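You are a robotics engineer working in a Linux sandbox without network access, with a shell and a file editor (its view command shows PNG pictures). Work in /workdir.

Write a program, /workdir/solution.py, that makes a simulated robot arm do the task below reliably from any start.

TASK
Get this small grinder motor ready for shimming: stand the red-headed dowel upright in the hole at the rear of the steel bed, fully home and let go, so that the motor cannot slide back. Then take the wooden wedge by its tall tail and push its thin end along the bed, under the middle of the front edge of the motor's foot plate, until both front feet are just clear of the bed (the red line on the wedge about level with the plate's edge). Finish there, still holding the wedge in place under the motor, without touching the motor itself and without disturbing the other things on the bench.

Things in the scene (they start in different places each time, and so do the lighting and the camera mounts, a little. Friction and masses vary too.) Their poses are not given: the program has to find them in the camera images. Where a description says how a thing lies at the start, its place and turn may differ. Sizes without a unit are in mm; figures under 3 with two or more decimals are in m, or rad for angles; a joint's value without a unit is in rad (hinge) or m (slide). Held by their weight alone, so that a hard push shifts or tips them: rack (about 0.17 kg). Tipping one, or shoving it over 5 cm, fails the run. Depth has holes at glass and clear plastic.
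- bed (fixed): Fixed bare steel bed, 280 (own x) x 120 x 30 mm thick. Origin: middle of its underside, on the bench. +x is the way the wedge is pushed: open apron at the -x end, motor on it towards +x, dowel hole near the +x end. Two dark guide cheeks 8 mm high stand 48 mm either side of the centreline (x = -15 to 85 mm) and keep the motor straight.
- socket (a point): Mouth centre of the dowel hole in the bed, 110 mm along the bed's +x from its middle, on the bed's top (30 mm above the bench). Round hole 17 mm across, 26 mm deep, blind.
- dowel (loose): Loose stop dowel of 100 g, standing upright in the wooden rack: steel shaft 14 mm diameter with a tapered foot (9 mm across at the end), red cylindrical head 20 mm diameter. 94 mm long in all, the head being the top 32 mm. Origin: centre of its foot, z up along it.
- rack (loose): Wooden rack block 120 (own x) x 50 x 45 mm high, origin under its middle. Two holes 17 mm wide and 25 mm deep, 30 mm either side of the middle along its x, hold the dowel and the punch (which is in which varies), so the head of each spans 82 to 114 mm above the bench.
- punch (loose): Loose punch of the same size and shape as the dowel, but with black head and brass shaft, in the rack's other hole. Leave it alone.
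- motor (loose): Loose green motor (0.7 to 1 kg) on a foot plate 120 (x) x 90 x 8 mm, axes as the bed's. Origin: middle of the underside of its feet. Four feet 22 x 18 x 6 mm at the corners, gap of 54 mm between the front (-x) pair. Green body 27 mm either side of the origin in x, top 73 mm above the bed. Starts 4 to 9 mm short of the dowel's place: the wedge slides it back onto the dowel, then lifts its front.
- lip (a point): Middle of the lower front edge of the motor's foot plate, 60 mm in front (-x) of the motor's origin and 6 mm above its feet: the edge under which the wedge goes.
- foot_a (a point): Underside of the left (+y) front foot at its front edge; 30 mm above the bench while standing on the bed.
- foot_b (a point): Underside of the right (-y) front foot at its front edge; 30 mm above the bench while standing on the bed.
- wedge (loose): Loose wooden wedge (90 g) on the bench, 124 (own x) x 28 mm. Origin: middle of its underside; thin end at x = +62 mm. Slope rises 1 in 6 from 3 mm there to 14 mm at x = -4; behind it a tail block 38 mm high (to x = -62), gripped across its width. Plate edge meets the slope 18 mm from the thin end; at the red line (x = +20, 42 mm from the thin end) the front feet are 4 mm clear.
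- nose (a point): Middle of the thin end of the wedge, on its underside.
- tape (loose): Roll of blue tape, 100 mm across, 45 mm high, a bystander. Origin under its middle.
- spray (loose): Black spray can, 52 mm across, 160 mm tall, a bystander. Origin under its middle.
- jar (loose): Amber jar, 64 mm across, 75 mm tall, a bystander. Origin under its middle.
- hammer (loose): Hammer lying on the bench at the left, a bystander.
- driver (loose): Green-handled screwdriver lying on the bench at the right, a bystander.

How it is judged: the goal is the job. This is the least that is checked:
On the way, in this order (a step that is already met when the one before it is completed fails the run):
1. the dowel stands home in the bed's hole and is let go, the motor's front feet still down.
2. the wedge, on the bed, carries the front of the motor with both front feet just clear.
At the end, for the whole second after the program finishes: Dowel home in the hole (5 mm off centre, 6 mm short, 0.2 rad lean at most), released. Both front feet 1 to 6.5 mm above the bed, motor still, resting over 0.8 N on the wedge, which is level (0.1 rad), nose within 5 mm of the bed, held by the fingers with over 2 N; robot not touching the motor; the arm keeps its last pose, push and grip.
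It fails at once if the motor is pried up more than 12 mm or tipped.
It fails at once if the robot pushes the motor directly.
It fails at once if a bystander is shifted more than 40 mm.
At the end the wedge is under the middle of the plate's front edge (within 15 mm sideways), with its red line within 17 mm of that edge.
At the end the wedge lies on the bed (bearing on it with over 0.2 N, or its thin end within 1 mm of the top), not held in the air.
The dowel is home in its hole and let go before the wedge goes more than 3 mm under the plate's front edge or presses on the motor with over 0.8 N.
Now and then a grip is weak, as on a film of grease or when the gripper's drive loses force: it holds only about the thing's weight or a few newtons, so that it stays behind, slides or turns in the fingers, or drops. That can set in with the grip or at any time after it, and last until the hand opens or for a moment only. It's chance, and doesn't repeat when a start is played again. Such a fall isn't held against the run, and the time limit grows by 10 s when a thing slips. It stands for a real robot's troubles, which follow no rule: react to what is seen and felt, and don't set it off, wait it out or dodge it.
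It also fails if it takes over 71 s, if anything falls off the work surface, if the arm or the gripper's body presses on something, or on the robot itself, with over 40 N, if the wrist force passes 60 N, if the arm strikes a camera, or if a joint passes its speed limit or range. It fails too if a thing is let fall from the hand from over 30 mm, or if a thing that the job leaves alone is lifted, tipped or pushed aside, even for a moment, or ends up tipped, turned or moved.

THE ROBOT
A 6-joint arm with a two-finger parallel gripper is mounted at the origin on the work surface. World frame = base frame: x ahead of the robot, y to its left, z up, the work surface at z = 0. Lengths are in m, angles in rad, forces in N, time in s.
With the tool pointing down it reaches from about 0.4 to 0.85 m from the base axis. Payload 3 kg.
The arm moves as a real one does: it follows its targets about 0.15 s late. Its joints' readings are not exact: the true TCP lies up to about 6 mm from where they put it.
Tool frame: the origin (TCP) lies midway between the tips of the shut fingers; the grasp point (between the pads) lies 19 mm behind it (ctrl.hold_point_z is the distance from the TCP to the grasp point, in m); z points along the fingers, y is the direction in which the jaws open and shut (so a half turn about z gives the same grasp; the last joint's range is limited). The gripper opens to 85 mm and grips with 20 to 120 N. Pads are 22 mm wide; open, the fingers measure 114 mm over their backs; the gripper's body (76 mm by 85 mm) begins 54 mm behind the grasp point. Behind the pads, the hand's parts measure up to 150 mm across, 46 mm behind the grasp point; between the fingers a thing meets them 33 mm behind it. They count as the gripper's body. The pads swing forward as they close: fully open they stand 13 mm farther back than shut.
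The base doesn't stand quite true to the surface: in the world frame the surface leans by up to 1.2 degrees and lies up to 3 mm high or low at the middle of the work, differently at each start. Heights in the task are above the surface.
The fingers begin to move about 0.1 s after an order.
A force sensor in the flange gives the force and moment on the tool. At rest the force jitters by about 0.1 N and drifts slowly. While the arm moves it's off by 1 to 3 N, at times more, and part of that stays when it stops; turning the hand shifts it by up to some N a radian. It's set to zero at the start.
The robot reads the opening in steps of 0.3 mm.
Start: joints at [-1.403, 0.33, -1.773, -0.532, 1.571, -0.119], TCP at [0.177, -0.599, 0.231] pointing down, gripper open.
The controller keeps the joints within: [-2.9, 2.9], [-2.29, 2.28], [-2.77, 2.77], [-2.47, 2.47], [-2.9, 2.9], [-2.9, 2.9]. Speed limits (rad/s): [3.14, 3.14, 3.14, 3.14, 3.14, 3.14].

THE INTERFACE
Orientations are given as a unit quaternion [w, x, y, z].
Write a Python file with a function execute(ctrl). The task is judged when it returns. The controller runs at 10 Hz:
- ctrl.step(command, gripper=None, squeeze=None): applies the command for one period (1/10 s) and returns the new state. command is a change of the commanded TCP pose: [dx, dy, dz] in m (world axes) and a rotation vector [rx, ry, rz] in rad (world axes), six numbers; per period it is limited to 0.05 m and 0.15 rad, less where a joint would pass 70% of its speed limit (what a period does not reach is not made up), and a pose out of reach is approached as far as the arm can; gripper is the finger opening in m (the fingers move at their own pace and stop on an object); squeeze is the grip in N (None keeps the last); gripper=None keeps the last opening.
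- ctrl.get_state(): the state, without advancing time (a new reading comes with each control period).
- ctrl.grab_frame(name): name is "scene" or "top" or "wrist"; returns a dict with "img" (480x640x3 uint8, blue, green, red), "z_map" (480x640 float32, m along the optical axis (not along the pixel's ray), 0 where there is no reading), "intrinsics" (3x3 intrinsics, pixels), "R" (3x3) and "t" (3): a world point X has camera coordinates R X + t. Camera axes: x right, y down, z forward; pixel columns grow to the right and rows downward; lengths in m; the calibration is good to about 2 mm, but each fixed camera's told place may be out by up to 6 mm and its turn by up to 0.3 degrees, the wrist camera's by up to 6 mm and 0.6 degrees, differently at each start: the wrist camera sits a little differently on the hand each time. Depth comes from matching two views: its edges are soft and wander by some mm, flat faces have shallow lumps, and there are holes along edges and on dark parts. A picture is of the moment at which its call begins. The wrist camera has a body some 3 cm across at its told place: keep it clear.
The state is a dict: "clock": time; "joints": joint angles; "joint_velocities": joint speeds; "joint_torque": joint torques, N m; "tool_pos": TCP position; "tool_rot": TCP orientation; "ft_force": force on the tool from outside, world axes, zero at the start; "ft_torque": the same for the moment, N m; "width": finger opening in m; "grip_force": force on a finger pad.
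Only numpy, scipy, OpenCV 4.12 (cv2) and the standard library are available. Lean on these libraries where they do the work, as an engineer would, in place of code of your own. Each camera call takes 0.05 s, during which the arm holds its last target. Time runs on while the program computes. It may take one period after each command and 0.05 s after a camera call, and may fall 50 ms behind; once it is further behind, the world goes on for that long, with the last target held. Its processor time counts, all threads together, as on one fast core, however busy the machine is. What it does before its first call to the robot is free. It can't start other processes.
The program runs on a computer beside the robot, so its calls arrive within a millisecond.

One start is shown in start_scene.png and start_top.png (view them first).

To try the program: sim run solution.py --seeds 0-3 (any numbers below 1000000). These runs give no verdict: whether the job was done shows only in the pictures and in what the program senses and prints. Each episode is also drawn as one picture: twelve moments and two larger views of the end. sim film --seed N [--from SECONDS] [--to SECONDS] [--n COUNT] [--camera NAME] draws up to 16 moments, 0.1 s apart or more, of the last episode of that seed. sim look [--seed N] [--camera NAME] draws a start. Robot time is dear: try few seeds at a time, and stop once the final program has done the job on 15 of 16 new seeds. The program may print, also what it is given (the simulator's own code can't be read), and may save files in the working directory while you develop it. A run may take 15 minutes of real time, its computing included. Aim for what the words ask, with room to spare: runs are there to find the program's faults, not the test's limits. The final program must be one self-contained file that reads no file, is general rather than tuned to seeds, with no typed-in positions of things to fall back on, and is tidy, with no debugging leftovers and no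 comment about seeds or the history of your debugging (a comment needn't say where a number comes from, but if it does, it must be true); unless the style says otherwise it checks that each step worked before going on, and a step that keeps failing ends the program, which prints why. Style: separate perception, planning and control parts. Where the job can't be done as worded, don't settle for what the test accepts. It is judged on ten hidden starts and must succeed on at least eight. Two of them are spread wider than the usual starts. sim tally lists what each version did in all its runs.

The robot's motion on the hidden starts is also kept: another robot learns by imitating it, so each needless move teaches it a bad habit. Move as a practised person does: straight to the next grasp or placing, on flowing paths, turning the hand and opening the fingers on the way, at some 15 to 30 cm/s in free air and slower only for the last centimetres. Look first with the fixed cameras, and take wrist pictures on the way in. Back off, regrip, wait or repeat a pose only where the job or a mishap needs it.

View /workdir/start_scene.png

View /workdir/start_top.png

```bash
cd /workdir; ls -la; sim --help; sim run --help; sim film --help; sim look --help; nproc; python3 -c "import cv2,scipy,numpy,matplotlib"
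```

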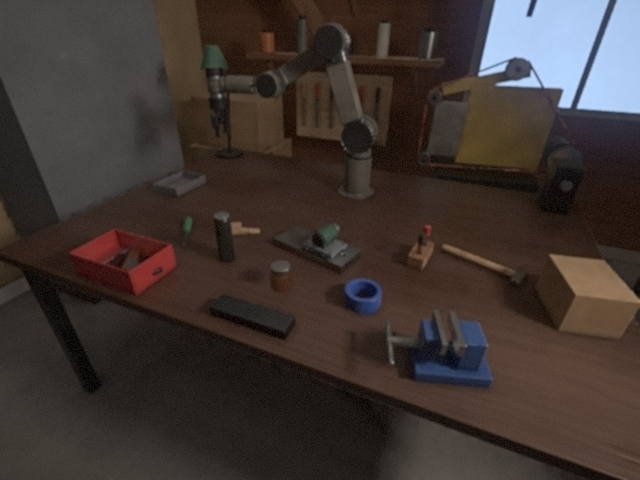

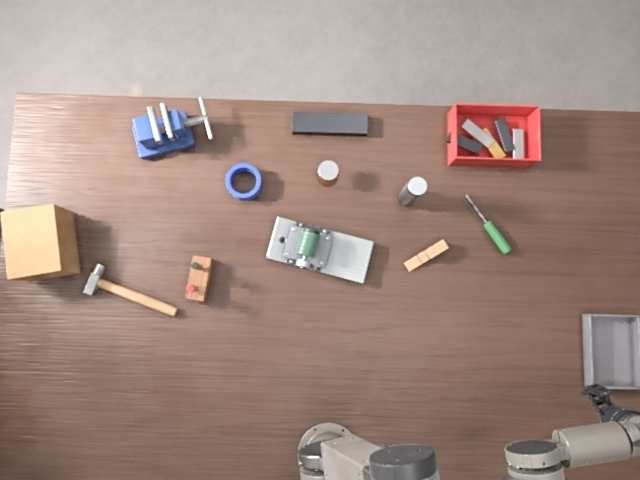

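```text
total 760
drwxr-xr-x  3 agent agent   4096 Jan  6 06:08 .
drwxr-xr-x 23 root  root    4096 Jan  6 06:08 ..
drwxr-xr-x  2 agent agent   4096 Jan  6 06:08 pics
-rw-r--r--  1 agent agent 412027 Jan  1  1970 start_scene.png
-rw-r--r--  1 agent agent 350622 Jan  1  1970 start_top.png
usage: sim [-h] {run,look,film,tally} ...

positional arguments:
  {run,look,film,tally}

options:
  -h, --help            show this help message and exit
usage: sim run [-h] [--seeds SEEDS] [--film] program

positional arguments:
  program

options:
  -h, --help     show this help message and exit
  --seeds SEEDS
  --film
usage: sim film [-h] [--seed SEED] [--from START] [--to STOP] [--n N]
                [--camera CAMERA]

options:
  -h, --help       show this help message and exit
  --seed SEED
  --from START
  --to STOP
  --n N
  --camera CAMERA
usage: sim look [-h] [--seed SEED] [--camera CAMERA]

options:
  -h, --help       show this help message and exit
  --seed SEED
  --camera CAMERA
4
Traceback (most recent call last):
  File "<string>", line 1, in <module>
    import cv2,scipy,numpy,matplotlib
ModuleNotFoundError: No module named 'matplotlib'
```

```bash
cd /workdir; mkdir -p data; cat > grab.py <<'E'
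import numpy as np, pickle, os, time
def execute(ctrl):
    d={n:ctrl.grab_frame(n) for n in ("top","scene","wrist")}
    d['top2']=ctrl.grab_frame("top")
    d['state']=ctrl.get_state()
    n=len([f for f in os.listdir('data') if f.startswith('s')])
    pickle.dump(d,open('data/s%d.pkl'%n,'wb'))
    print(n,d['state'],ctrl.hold_point_z, [a for a in dir(ctrl) if not a.startswith('_')])
    for k in ("top","scene","wrist"):
        f=d[k]; print(k,f['intrinsics'],f['R'],-f['R'].T@f['t'])
E
time sim run grab.py --seeds 0; ls pics data; sim tally
```

```bash
cd /workdir; time sim look --seed 1 --camera top; ls pics
```

```text
seed 0: ran (1.5 s)
  peaks (forces smoothed over 0.04 s; joint_speed as a share of its limit): {'wrist_N': 0.02, 'joint_speed': 0.0}
  printed:
    0 {'clock': 0.2, 'joints': array([-1.40294746,  0.33038994, -1.77328619, -0.53165457,  1.57078827,
           -0.11899498]), 'joint_velocities': array([ 3.36535613e-04,  1.96340250e-04,  5.69844333e-05, -1.21680960e-03,
            4.36628263e-04,  5.44172625e-04]), 'joint_torque': array([-1.24042698e-01, -5.13777712e+01,  2.30646039e+01, -5.63610535e+00,
           -1.73233494e-03, -1.13687386e-02]), 'tool_pos': array([ 0.17677956, -0.59922127,  0.23071911]), 'tool_rot': array([-4.19559986e-04,  8.00913842e-01, -5.98779293e-01, -4.46418224e-04]), 'ft_force': array([-0.34725286, -0.13609034, -0.38281132]), 'ft_torque': array([0.00021772, 0.01322852, 0.00126568]), 'grip_force': 0.0, 'width': 0.08534599999999999} 0.0187 ['MotionError', 'get_state', 'grab_frame', 'hold_point_z', 'step']
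    top [[526.32293407   0.         316.88663488]
     [  0.         526.32293407 240.22318609]
     [  0.           0.           1.        ]] [[-0.00732975 -0.9999235  -0.00996356]
     [-0.99068234  0.00861636 -0.13592002]
     [ 0.13599547  0.00887446 -0.99066971]] [0.38247331 0.03336831 1.47472347]
    scene [[348.07169292   0.         320.29782691]
     [  0.         348.07169292 240.97420443]
     [  0.           0.           1.        ]] [[-0.37644689  0.92625373  0.01848686]
     [ 0.48865284  0.21547185 -0.84545271]
     [-0.78708713 -0.30923439 -0.53373022]] [1.48680692 0.42492892 0.6760763 ]
    wrist [[431.14243943   0.         319.45789039]
     [  0.         431.14243943 241.77038503]
     [  0.           0.           1.        ]] [[-9.59198740e-01 -2.82731166e-01 -9.30132675e-04]
     [-2.70296873e-01  9.16039064e-01  2.96330953e-01]
     [-8.29299581e-02  2.84491689e-01 -9.55084866e-01]] [ 0.21342295 -0.66733843  0.37219108]
1 run
data:
s0.pkl

pics:
version 1, grab.py: 1 runs, on seeds 0; peak wrist force 0 N, highest fall 0 mm, largest shift of a thing to be left alone 0 mm
The program as it stands hasn't run.

real	0m8.849s
user	0m0.031s
sys	0m0.023s
```

```text
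picture: /workdir/pics/look_1.png
look_1.png

real	0m3.907s
user	0m0.027s
sys	0m0.009s
```

```bash
cd /workdir; sim run grab.py --seeds 1-11 | grep -E "^seed|runs"; ls data; cat > mont.py <<'E'
import pickle,cv2,numpy as np
ims=[pickle.load(open(f'data/s{i}.pkl','rb'))['top']['img'][60:400] for i in range(12)]
cv2.imwrite('pics/m.png',np.vstack([np.hstack(ims[i:i+3]) for i in range(0,12,3)]))
d=pickle.load(open('data/s0.pkl','rb'))
f=d['top'];z=f['z_map'];K=f['intrinsics']
v,u=np.mgrid[:480,:640]
P=(np.stack([(u-K[0,2])/K[0,0]*z,(v-K[1,2])/K[1,1]*z,z],-1)-f['t'])@f['R']
h=cv2.applyColorMap(np.clip((P[...,2]+.01)/.13*255,0,255).astype('uint8'),cv2.COLORMAP_TURBO);h[z==0]=0
c=lambda a:cv2.resize(a[170:330,160:480],None,fx=4,fy=4,interpolation=cv2.INTER_CUBIC)
cv2.imwrite('pics/h.png',np.vstack([c(f['img']),c(h)]))
cv2.imwrite('pics/w.png',d['wrist']['img'])
E
python3 mont.py
```

View /workdir/pics/m.png

View /workdir/pics/h.png

View /workdir/pics/w.png

```text
seed 1: ran (1.5 s)
seed 2: ran (1.5 s)
seed 3: ran (1.5 s)
seed 4: ran (1.5 s)
seed 5: ran (1.5 s)
seed 6: ran (1.5 s)
seed 7: ran (1.5 s)
seed 8: ran (1.5 s)
seed 9: ran (1.5 s)
seed 10: ran (1.5 s)
seed 11: ran (1.5 s)
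s0.pkl
s1.pkl
s10.pkl
s11.pkl
s2.pkl
s3.pkl
s4.pkl
s5.pkl
s6.pkl
s7.pkl
s8.pkl
s9.pkl
```

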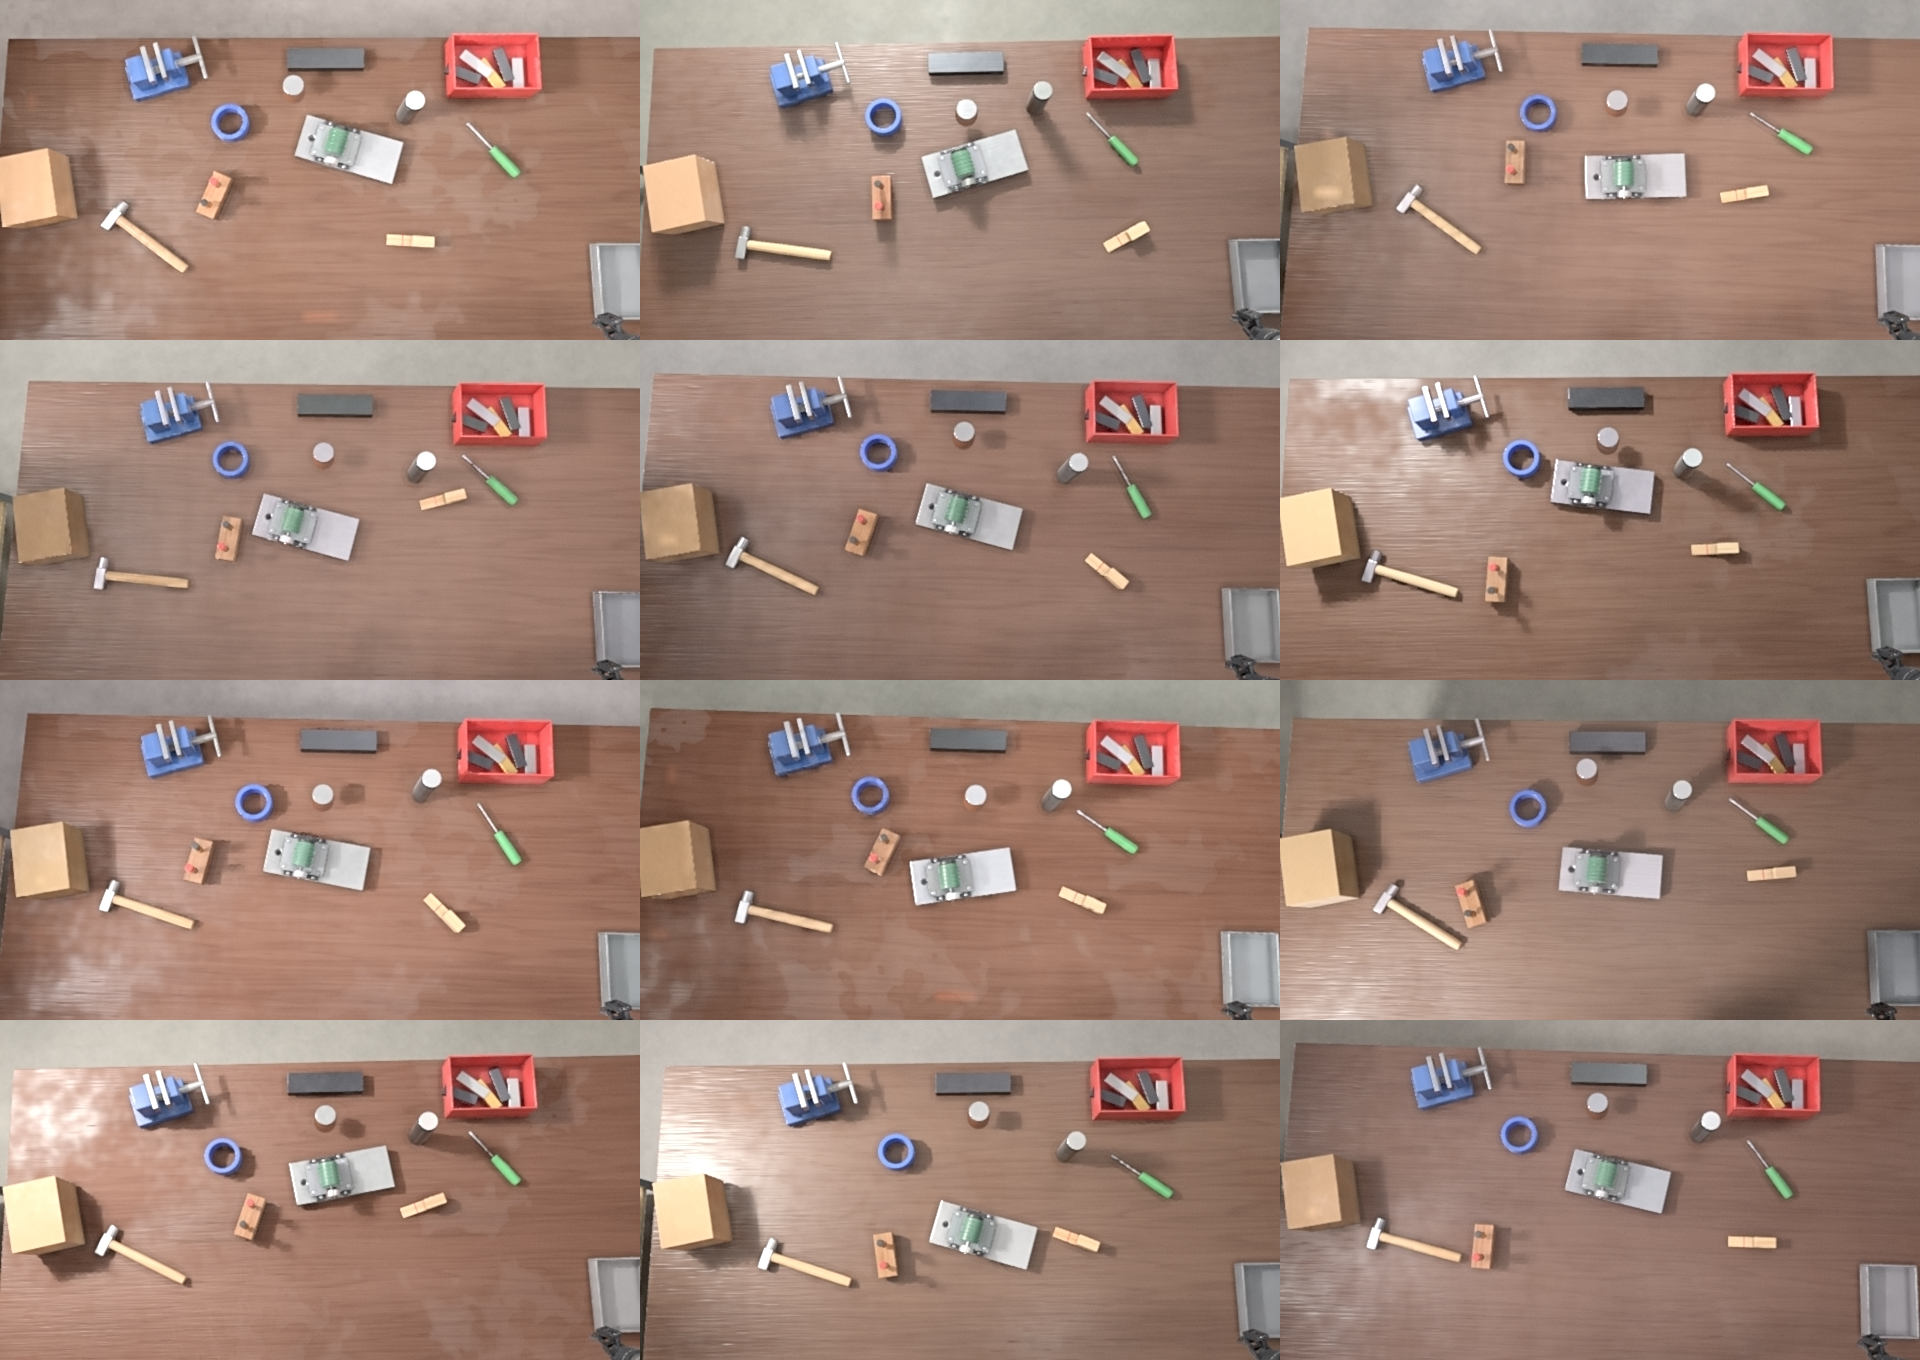

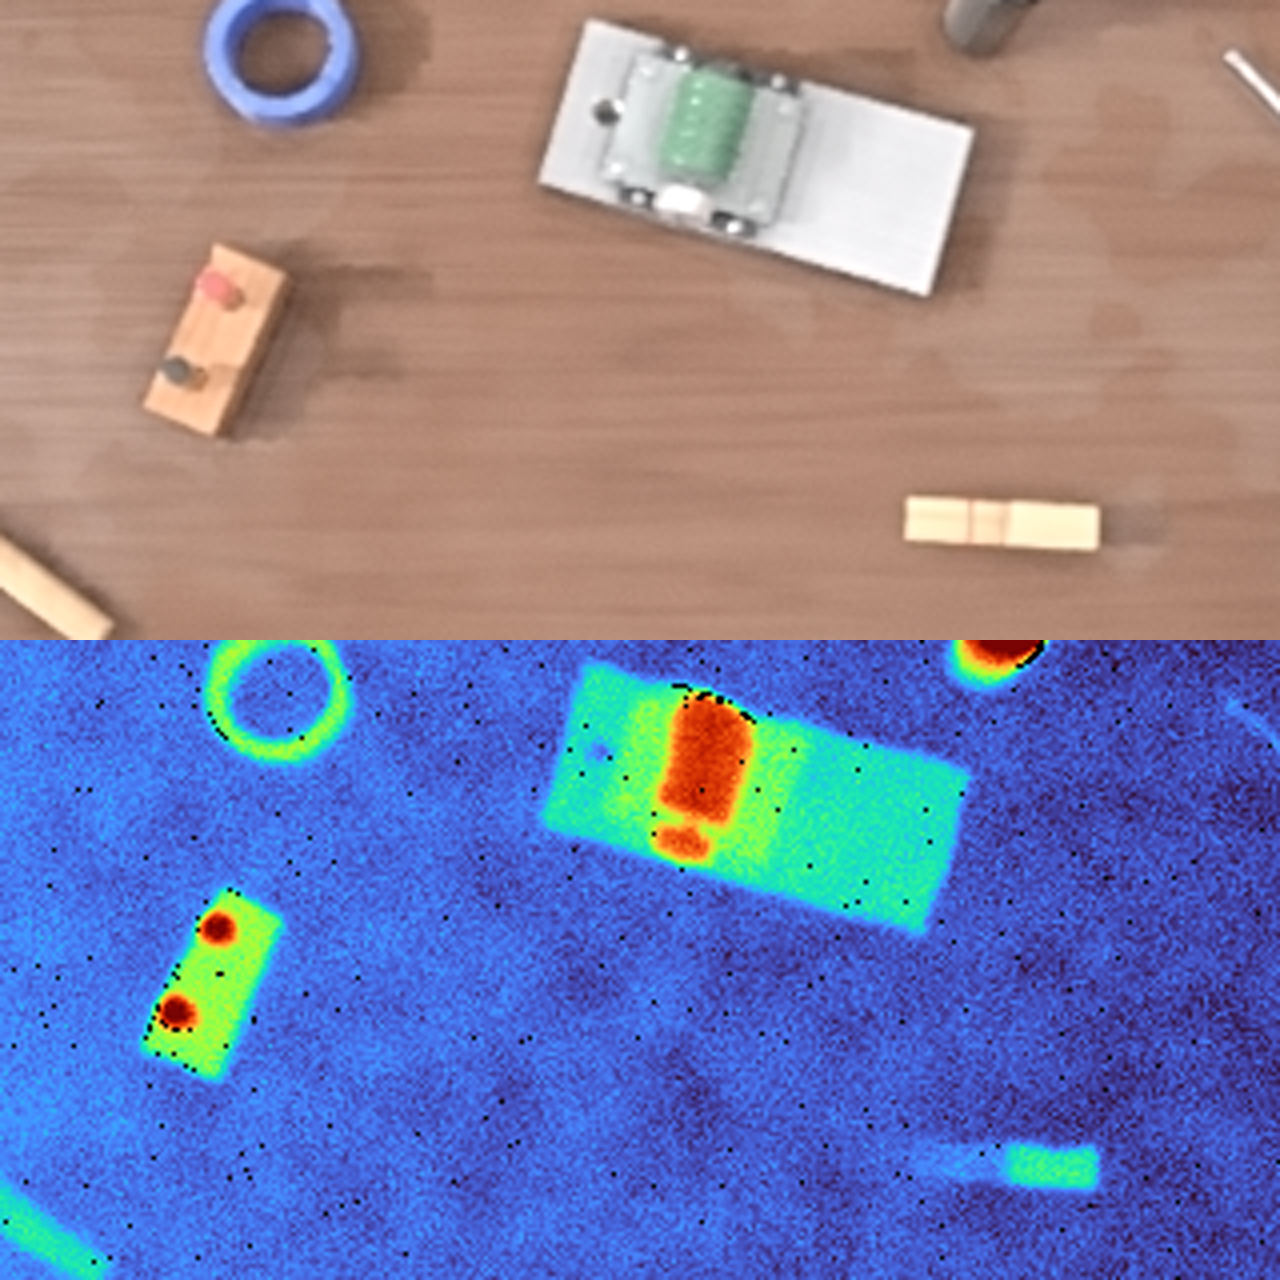

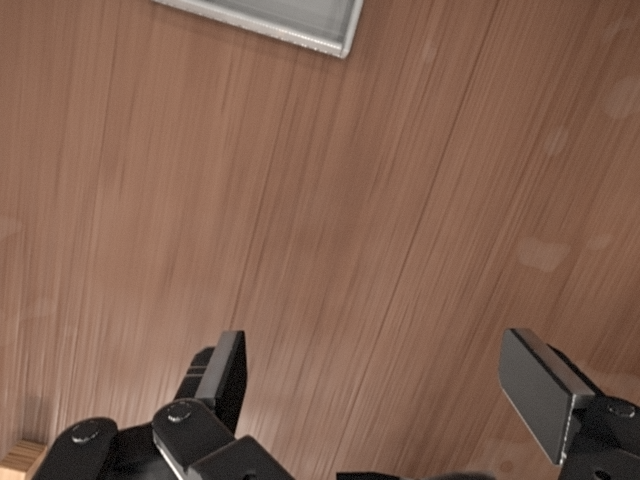

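```bash
cd /workdir; cat > a.py <<'E'
import pickle,cv2,numpy as np
from scipy.spatial.transform import Rotation as Ro
np.set_printoptions(precision=4,suppress=True,linewidth=150)
rows=[]
for i in range(12):
    d=pickle.load(open(f'data/s{i}.pkl','rb'));s=d['state'];f=d['wrist']
    Rt=Ro.from_quat(np.roll(s['tool_rot'],-1)).as_matrix()
    c=-f['R'].T@f['t']
    print(i,s['tool_pos'],Rt.T@(c-s['tool_pos']),Ro.from_matrix(Rt.T@f['R'].T).as_rotvec(),f['intrinsics'][[0,0,1],[0,2,2]],s['width'])
    z=f['z_map']
    h=cv2.applyColorMap(np.clip((z-.08)/.1*255,0,255).astype('uint8'),cv2.COLORMAP_TURBO);h[z==0]=0
    rows.append(np.hstack([f['img'][300:,140:],h[300:,140:]]))
cv2.imwrite('pics/m.png',np.hstack([np.vstack(rows[:6]),np.vstack(rows[6:])]))
E
python3 a.py
```

View /workdir/pics/m.png

```text
0 [ 0.1768 -0.5992  0.2307] [ 0.0755 -0.0159 -0.1416] [-0.2345 -0.2358  1.5581] [431.1424 319.4579 241.7704] 0.08534599999999999
1 [ 0.1766 -0.5993  0.2307] [ 0.0755 -0.0159 -0.1416] [-0.2346 -0.2358  1.5581] [431.1424 319.4579 241.7704] 0.08534599999999999
2 [ 0.1769 -0.5992  0.2307] [ 0.0755 -0.0159 -0.1416] [-0.2345 -0.2358  1.5581] [431.1424 319.4579 241.7704] 0.08534599999999999
3 [ 0.1766 -0.5993  0.2307] [ 0.0755 -0.0159 -0.1416] [-0.2345 -0.2358  1.5581] [431.1424 319.4579 241.7704] 0.08534599999999999
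4 [ 0.1768 -0.5992  0.2307] [ 0.0755 -0.0159 -0.1415] [-0.2345 -0.2358  1.5581] [431.1424 319.4579 241.7704] 0.08534599999999999
5 [ 0.1768 -0.5992  0.2307] [ 0.0755 -0.0159 -0.1416] [-0.2346 -0.2358  1.5581] [431.1424 319.4579 241.7704] 0.08534599999999999
6 [ 0.1769 -0.5992  0.2307] [ 0.0755 -0.0159 -0.1415] [-0.2346 -0.2358  1.558 ] [431.1424 319.4579 241.7704] 0.08534599999999999
7 [ 0.1767 -0.5993  0.2307] [ 0.0755 -0.0159 -0.1415] [-0.2346 -0.2358  1.5581] [431.1424 319.4579 241.7704] 0.08534599999999999
8 [ 0.1766 -0.5993  0.2307] [ 0.0755 -0.0159 -0.1415] [-0.2346 -0.2358  1.5581] [431.1424 319.4579 241.7704] 0.08534599999999999
9 [ 0.1766 -0.5993  0.2307] [ 0.0755 -0.0159 -0.1415] [-0.2345 -0.2358  1.5581] [431.1424 319.4579 241.7704] 0.08534599999999999
10 [ 0.1768 -0.5992  0.2307] [ 0.0755 -0.0159 -0.1416] [-0.2346 -0.2358  1.5581] [431.1424 319.4579 241.7704] 0.08534599999999999
11 [ 0.1766 -0.5993  0.2307] [ 0.0755 -0.0159 -0.1415] [-0.2346 -0.2359  1.558 ] [431.1424 319.4579 241.7704] 0.08534599999999999
```

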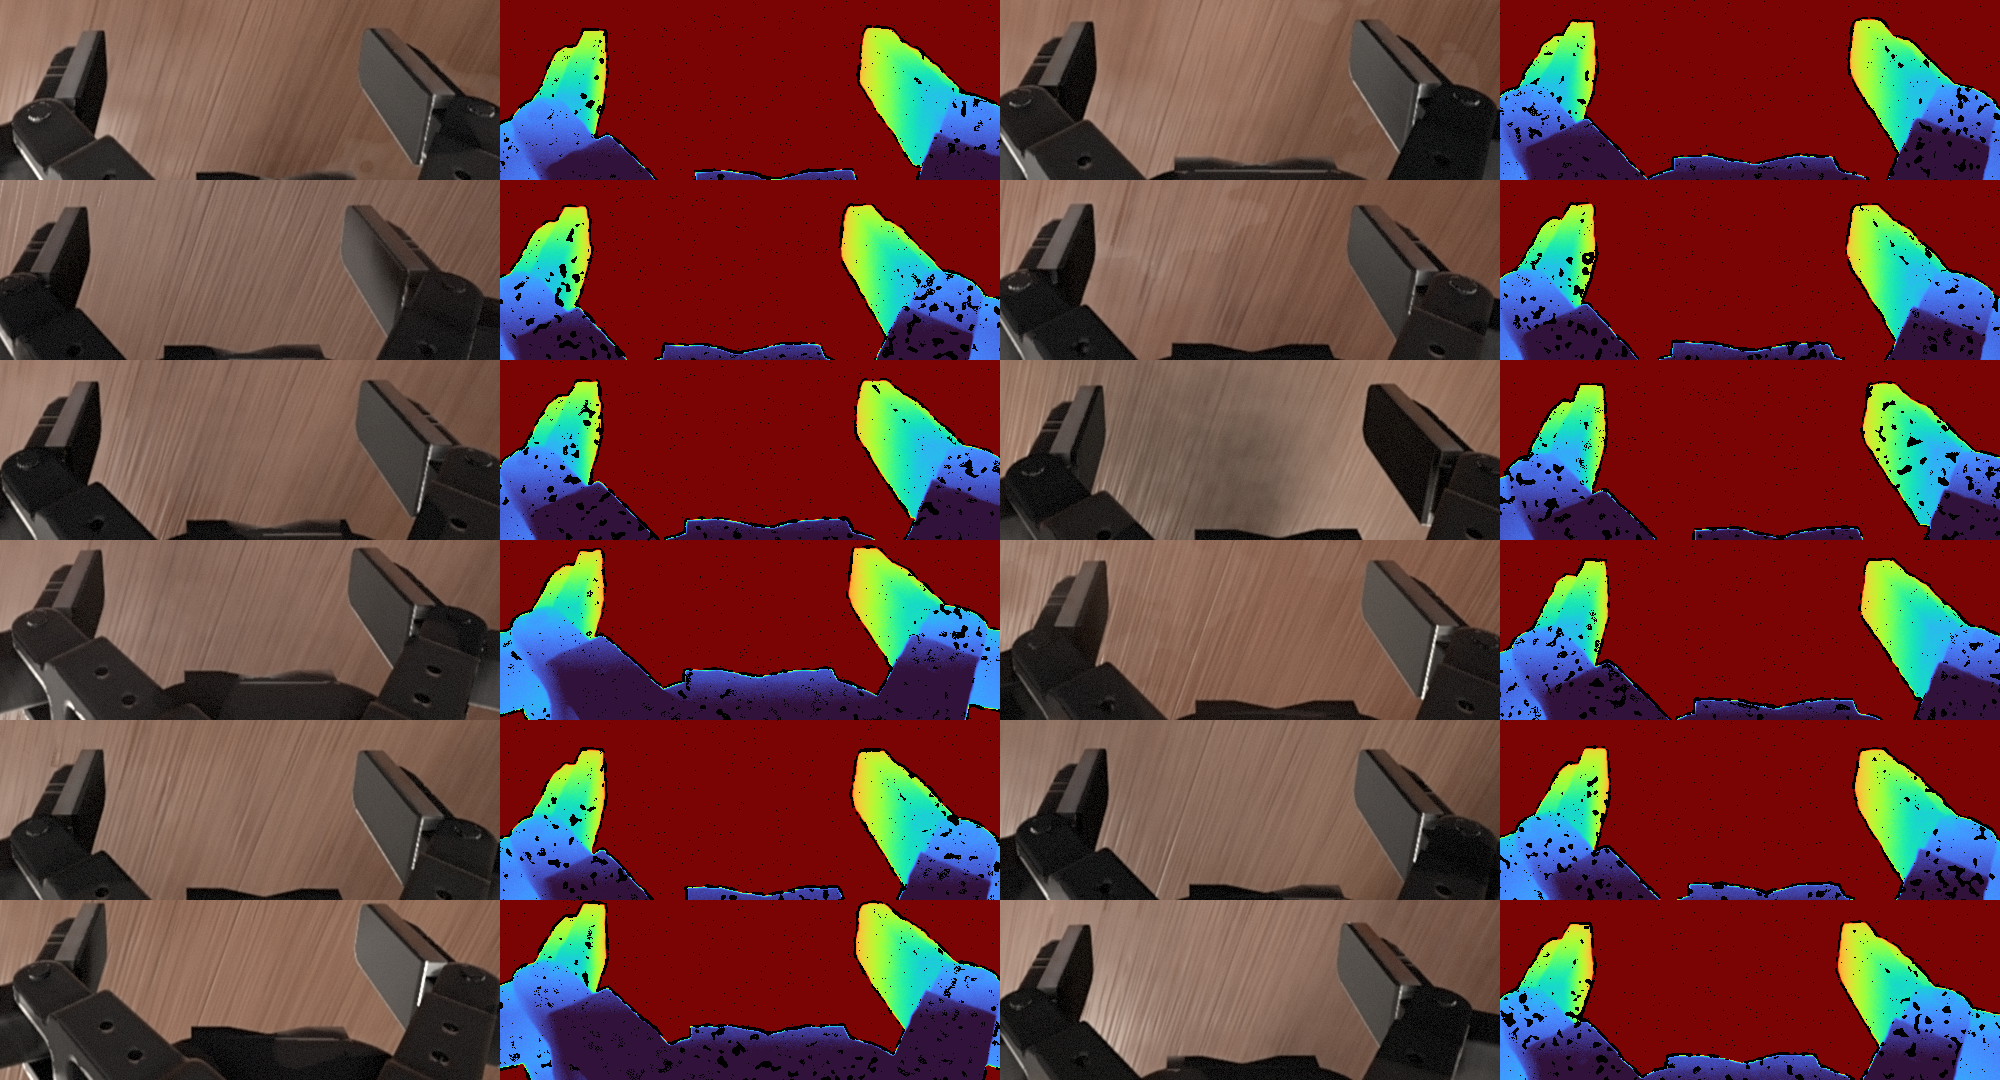

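```bash
cd /workdir; cat > p1.py <<'E'
import cv2
import numpy as np
from scipy.optimize import least_squares
from scipy.spatial.transform import Rotation

cv2.setNumThreads(1)
MM = 1e-3
UP = np.array([0.0, 0.0, 1.0])

def wrap(a):
    return (a + np.pi) % (2 * np.pi) - np.pi

class Frame:
    def __init__(self, R=np.eye(3), p=(0, 0, 0)):
        self.R, self.p = np.asarray(R, float), np.asarray(p, float)
    @staticmethod
    def flat(x, y, yaw, z=0.0):
        c, s = np.cos(yaw), np.sin(yaw)
        return Frame([[c, -s, 0], [s, c, 0], [0, 0, 1]], (x, y, z))
    def __call__(self, pts):
        return np.asarray(pts) @ self.R.T + self.p
    def __matmul__(self, o):
        return Frame(self.R @ o.R, self(o.p))
    @property
    def inv(self):
        return Frame(self.R.T, -self.R.T @ self.p)
    @property
    def yaw(self):
        return np.arctan2(self.R[1, 0], self.R[0, 0])

class View:
    def __init__(self, shot, pose):
        self.img, self.depth, self.K, self.pose = shot["img"], shot["z_map"], shot["intrinsics"], pose
    def project(self, pts):
        c = self.pose.inv(pts)
        return c[..., :2] / np.maximum(c[..., 2:], 1e-3) * self.K[[0, 1], [0, 1]] + self.K[:2, 2]
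    def points(self, u, v):
        z = self.depth[v, u]
        return self.pose(np.stack([(u - self.K[0, 2]) / self.K[0, 0] * z, (v - self.K[1, 2]) / self.K[1, 1] * z, z], -1))
    def cloud(self, step=1):
        v, u = np.mgrid[0:480:step, 0:640:step]
        return self.points(u, v), self.depth[v, u] > 0

def sample(image, uv):
    uv = np.asarray(uv, np.float32)
    out = cv2.remap(image, uv.reshape(-1, uv.shape[-2], 2), None, cv2.INTER_LINEAR, borderMode=cv2.BORDER_REPLICATE)
    return out.reshape(uv.shape[:-1] + image.shape[2:])

def told(shot):
    return Frame(shot["R"], shot["t"]).inv

def find_bench(view):
    P, ok = view.cloud(4)
    P = P[ok & (P[..., 0] > .3) & (P[..., 0] < .85) & (abs(P[..., 1]) < .5) & (abs(P[..., 2]) < .04)]
    A = np.c_[P[:, :2], np.ones(len(P))]
    keep = abs(P[:, 2] - np.median(P[:, 2])) < .015
    for tol in (.01, .007, .006):
        c = np.linalg.lstsq(A[keep], P[keep, 2], rcond=None)[0]
        keep = abs(A @ c - P[:, 2]) < tol
    return Frame(Rotation.from_rotvec([c[1], -c[0], 0]).as_matrix(), (0, 0, c[2]))

def box(x, y, x0, x1, hw):
    return (x >= x0) & (x <= x1) & (abs(y) <= hw)

def relief(height, hx, hy, step):
    x, y = [g.ravel() for g in np.meshgrid(np.arange(-hx + step / 2, hx, step), np.arange(-hy + step / 2, hy, step))]
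    return np.c_[x, y, height(x, y)] * MM

BED = relief(lambda x, y: np.select([box(x, y, 12, 62, 40), box(x, y, -24, 96, 45), box(x, y, -140, 140, 60)], [95, 44, 30]), 152, 72, 4)
RACK = relief(lambda x, y: np.select([np.hypot(abs(x) - 30, y) < 10, box(x, y, -60, 60, 25)], [114, 45]), 70, 35, 2.5)
WEDGE = relief(lambda x, y: np.select([box(x, y, -62, -4, 14), box(x, y, -4, 62, 14)], [38, 3 + (62 - x) / 6]), 72, 24, 2)

class Survey:
    def __init__(self, view):
        self.view = view
        self.P, ok = view.cloud()
        h = np.where(ok, self.P[..., 2], 0).astype(np.float32)
        self.h = cv2.blur(h, (3, 3)) / np.maximum(cv2.blur(ok.astype(np.float32), (3, 3)), .05)
        self.work = ok & (self.P[..., 0] > .25) & (self.P[..., 0] < .95) & (abs(self.P[..., 1]) < .65)
        self.hsv = cv2.cvtColor(view.img, cv2.COLOR_BGR2HSV)
    def blobs(self, mask, lo, hi):
        m = cv2.morphologyEx((mask & self.work).astype(np.uint8), cv2.MORPH_CLOSE, np.ones((3, 3), np.uint8))
        n, lab, st, _ = cv2.connectedComponentsWithStats(m)
        return [self.P[(lab == i) & self.work] for i in range(1, n) if lo <= st[i, 4] <= hi]
    def misfit(self, model, pose):
        pts = pose(model)
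        return sample(self.h, self.view.project(pts)) - pts[:, 2]
    def match(self, model, anchor, spots):
        """Best pose of the relief model that has its point anchor near one of the spots."""
        coarse = model[::5]
        tries = [Frame.flat(*s[:2], a) @ Frame(p=-np.array(anchor)) for s in spots for a in np.arange(-np.pi, np.pi, np.pi / 18)]
        if not tries: return None, np.inf
        best = min(tries, key=lambda f: np.minimum(abs(self.misfit(coarse, f)), .03).mean())
        p = np.array([*best.p[:2], best.yaw])
        for step in (4, 2, 1, .5):
            moves = np.vstack([np.eye(3), -np.eye(3)]) * [MM, MM, MM / np.abs(model[:, 0]).max()*1.5] * step
            cost = lambda q: np.minimum(abs(self.misfit(model, Frame.flat(*q))), .03).mean()
            c = cost(p)
            for _ in range(12):
                cs = [cost(p + m) for m in moves]
                if min(cs) >= c: break
                c, p = min(cs), p + moves[np.argmin(cs)]
        return Frame.flat(*p), c
    def bed(self):
        H, S, V = cv2.split(self.hsv)
        spots = [b.mean(0) for b in self.blobs((H > 40) & (H < 95) & (S > 30) & (self.h > .07), 60, 2000)]
        return self.match(BED, (.037, 0, 0), spots)
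    def rack(self):
        spots = [b.mean(0) for b in self.blobs((self.h > .075), 10, 140)]
        return self.match(RACK, (.03, 0, 0), spots)
    def wedge(self):
        spots = [b.mean(0) for b in self.blobs((self.h > .024), 80, 450)]
        return self.match(WEDGE, (-.033, 0, 0), spots)
E
cat > t1.py <<'E'
from p1 import *
import pickle,time
np.set_printoptions(precision=4,suppress=True,linewidth=150)
ims=[]
for i in range(12):
    d=pickle.load(open(f'data/s{i}.pkl','rb'));f=d['top']
    t=time.process_time()
    B=find_bench(View(f,told(f)));v=View(f,B.inv@told(f));S=Survey(v)
    t1=time.process_time()
    r=[S.bed(),S.rack(),S.wedge()]
    B2=find_bench(View(d['scene'],told(d['scene'])))
    print(i,B.R[:2,2],B2.R[:2,2],'z',B([.6,0,0])[2:],B2([.6,0,0])[2:],[(np.r_[F.p[:2],F.yaw,c*1e3]) for F,c in r],round(t1-t,3),round(time.process_time()-t1,3))
    im=cv2.resize(f['img'],None,fx=2,fy=2)
    for (F,c),(a,b,h) in zip(r,[(.14,.06,.03),(.06,.025,.045),(.062,.014,0)]):
        q=v.project(F([[a,b,h],[a,-b,h],[-a,-b,h],[-a,b,h],[a,b,h],[0,0,h]]))*2+.5
        cv2.polylines(im,[q.round().astype(int)],False,(255,0,0))
    ims.append(im[320:660,340:1040])
cv2.imwrite('pics/m.png',np.vstack([np.hstack(ims[i:i+3]) for i in range(0,12,3)]))
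E
python3 t1.py
```

View /workdir/pics/m.png

```text
0 [ 0.0006 -0.0125] [ 0.004  -0.0141] z [0.0038] [0.0099] [array([ 0.6699, -0.042 ,  1.2767,  6.2984]), array([ 0.54  ,  0.3294,  2.7707, 10.6795]), array([ 0.4134, -0.2083,  1.4913,  4.7363])] 0.18 0.086
1 [ 0.0187 -0.0039] [ 0.0146 -0.0016] z [-0.0085] [-0.0027] [array([0.6266, 0.0137, 1.8399, 6.1418]), array([ 0.5324,  0.2761, -3.1416, 10.4614]), array([ 0.4072, -0.4054,  2.105 ,  5.7996])] 0.049 0.066
2 [-0.0182 -0.0025] [-0.0198 -0.0038] z [0.0021] [-0.0029] [array([ 0.5753, -0.0363,  1.6208,  5.9928]), array([ 0.606 ,  0.3048, -3.098 , 11.3437]), array([ 0.5316, -0.3394,  1.7559,  5.0774])] 0.059 0.066
3 [0.0124 0.0039] [0.0155 0.0032] z [0.0027] [0.0063] [array([0.5645, 0.0988, 1.3017, 6.1486]), array([ 0.5259,  0.3132,  2.9889, 11.1206]), array([ 0.6459, -0.2872,  1.7981,  5.7634])] 0.061 0.069
4 [-0.0058 -0.014 ] [-0.0032 -0.0185] z [0.0003] [-0.0055] [array([0.5968, 0.015 , 1.3113, 6.0291]), array([ 0.5448,  0.3129,  2.8143, 11.1023]), array([ 0.4499, -0.3729,  0.841 ,  6.0466])] 0.046 0.064
5 [ 0.     -0.0173] [ 0.0027 -0.0149] z [-0.0064] [0.0029] [array([0.6669, 0.0324, 1.4313, 6.5078]), array([ 0.41  ,  0.3298,  3.0652, 10.8108]), array([ 0.4872, -0.2804,  1.5919,  5.071 ])] 0.02 0.069
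6 [-0.0136 -0.0154] [-0.0065 -0.0166] z [-0.0022] [0.0038] [array([0.5804, 0.0722, 1.4113, 5.9764]), array([ 0.5667,  0.3987, -0.2182, 10.7254]), array([ 0.4425, -0.2837,  0.7721,  5.6181])] 0.045 0.073
7 [0.0078 0.0015] [0.0065 0.0066] z [0.0033] [-0.0009] [array([0.534 , 0.0241, 1.7353, 5.8533]), array([ 0.5952,  0.2516,  2.7707, 10.5448]), array([ 0.477 , -0.3115,  1.1106,  5.6934])] 0.021 0.071
8 [0.0137 0.0006] [ 0.0129 -0.0028] z [0.0013] [-0.0001] [array([0.5513, 0.005 , 1.4958, 6.0312]), array([ 0.4581,  0.3884, -2.8362, 11.1451]), array([ 0.5534, -0.4394,  1.6659,  5.2499])] 0.057 0.076
9 [0.013 0.007] [0.0131 0.0039] z [-0.0009] [-0.0014] [array([ 0.6608, -0.0186,  1.7353,  6.3358]), array([ 0.5463,  0.2455,  2.7271, 10.6437]), array([ 0.5663, -0.2458,  1.8565,  4.7775])] 0.02 0.065
10 [-0.0047  0.0078] [-0.0029  0.0072] z [-0.0018] [0.0011] [array([ 0.4775, -0.0055,  1.2917,  5.6584]), array([0.4218, 0.271 , 0.1527, 9.9811]), array([ 0.4632, -0.265 ,  1.2112,  5.3679])] 0.021 0.069
11 [ 0.0154 -0.0111] [ 0.0119 -0.0086] z [-0.004] [0.0015] [array([ 0.6149, -0.0143,  1.3563,  6.0052]), array([ 0.4208,  0.3585,  3.1089, 10.6521]), array([ 0.4485, -0.3954,  1.5814,  5.0032])] 0.056 0.066
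```

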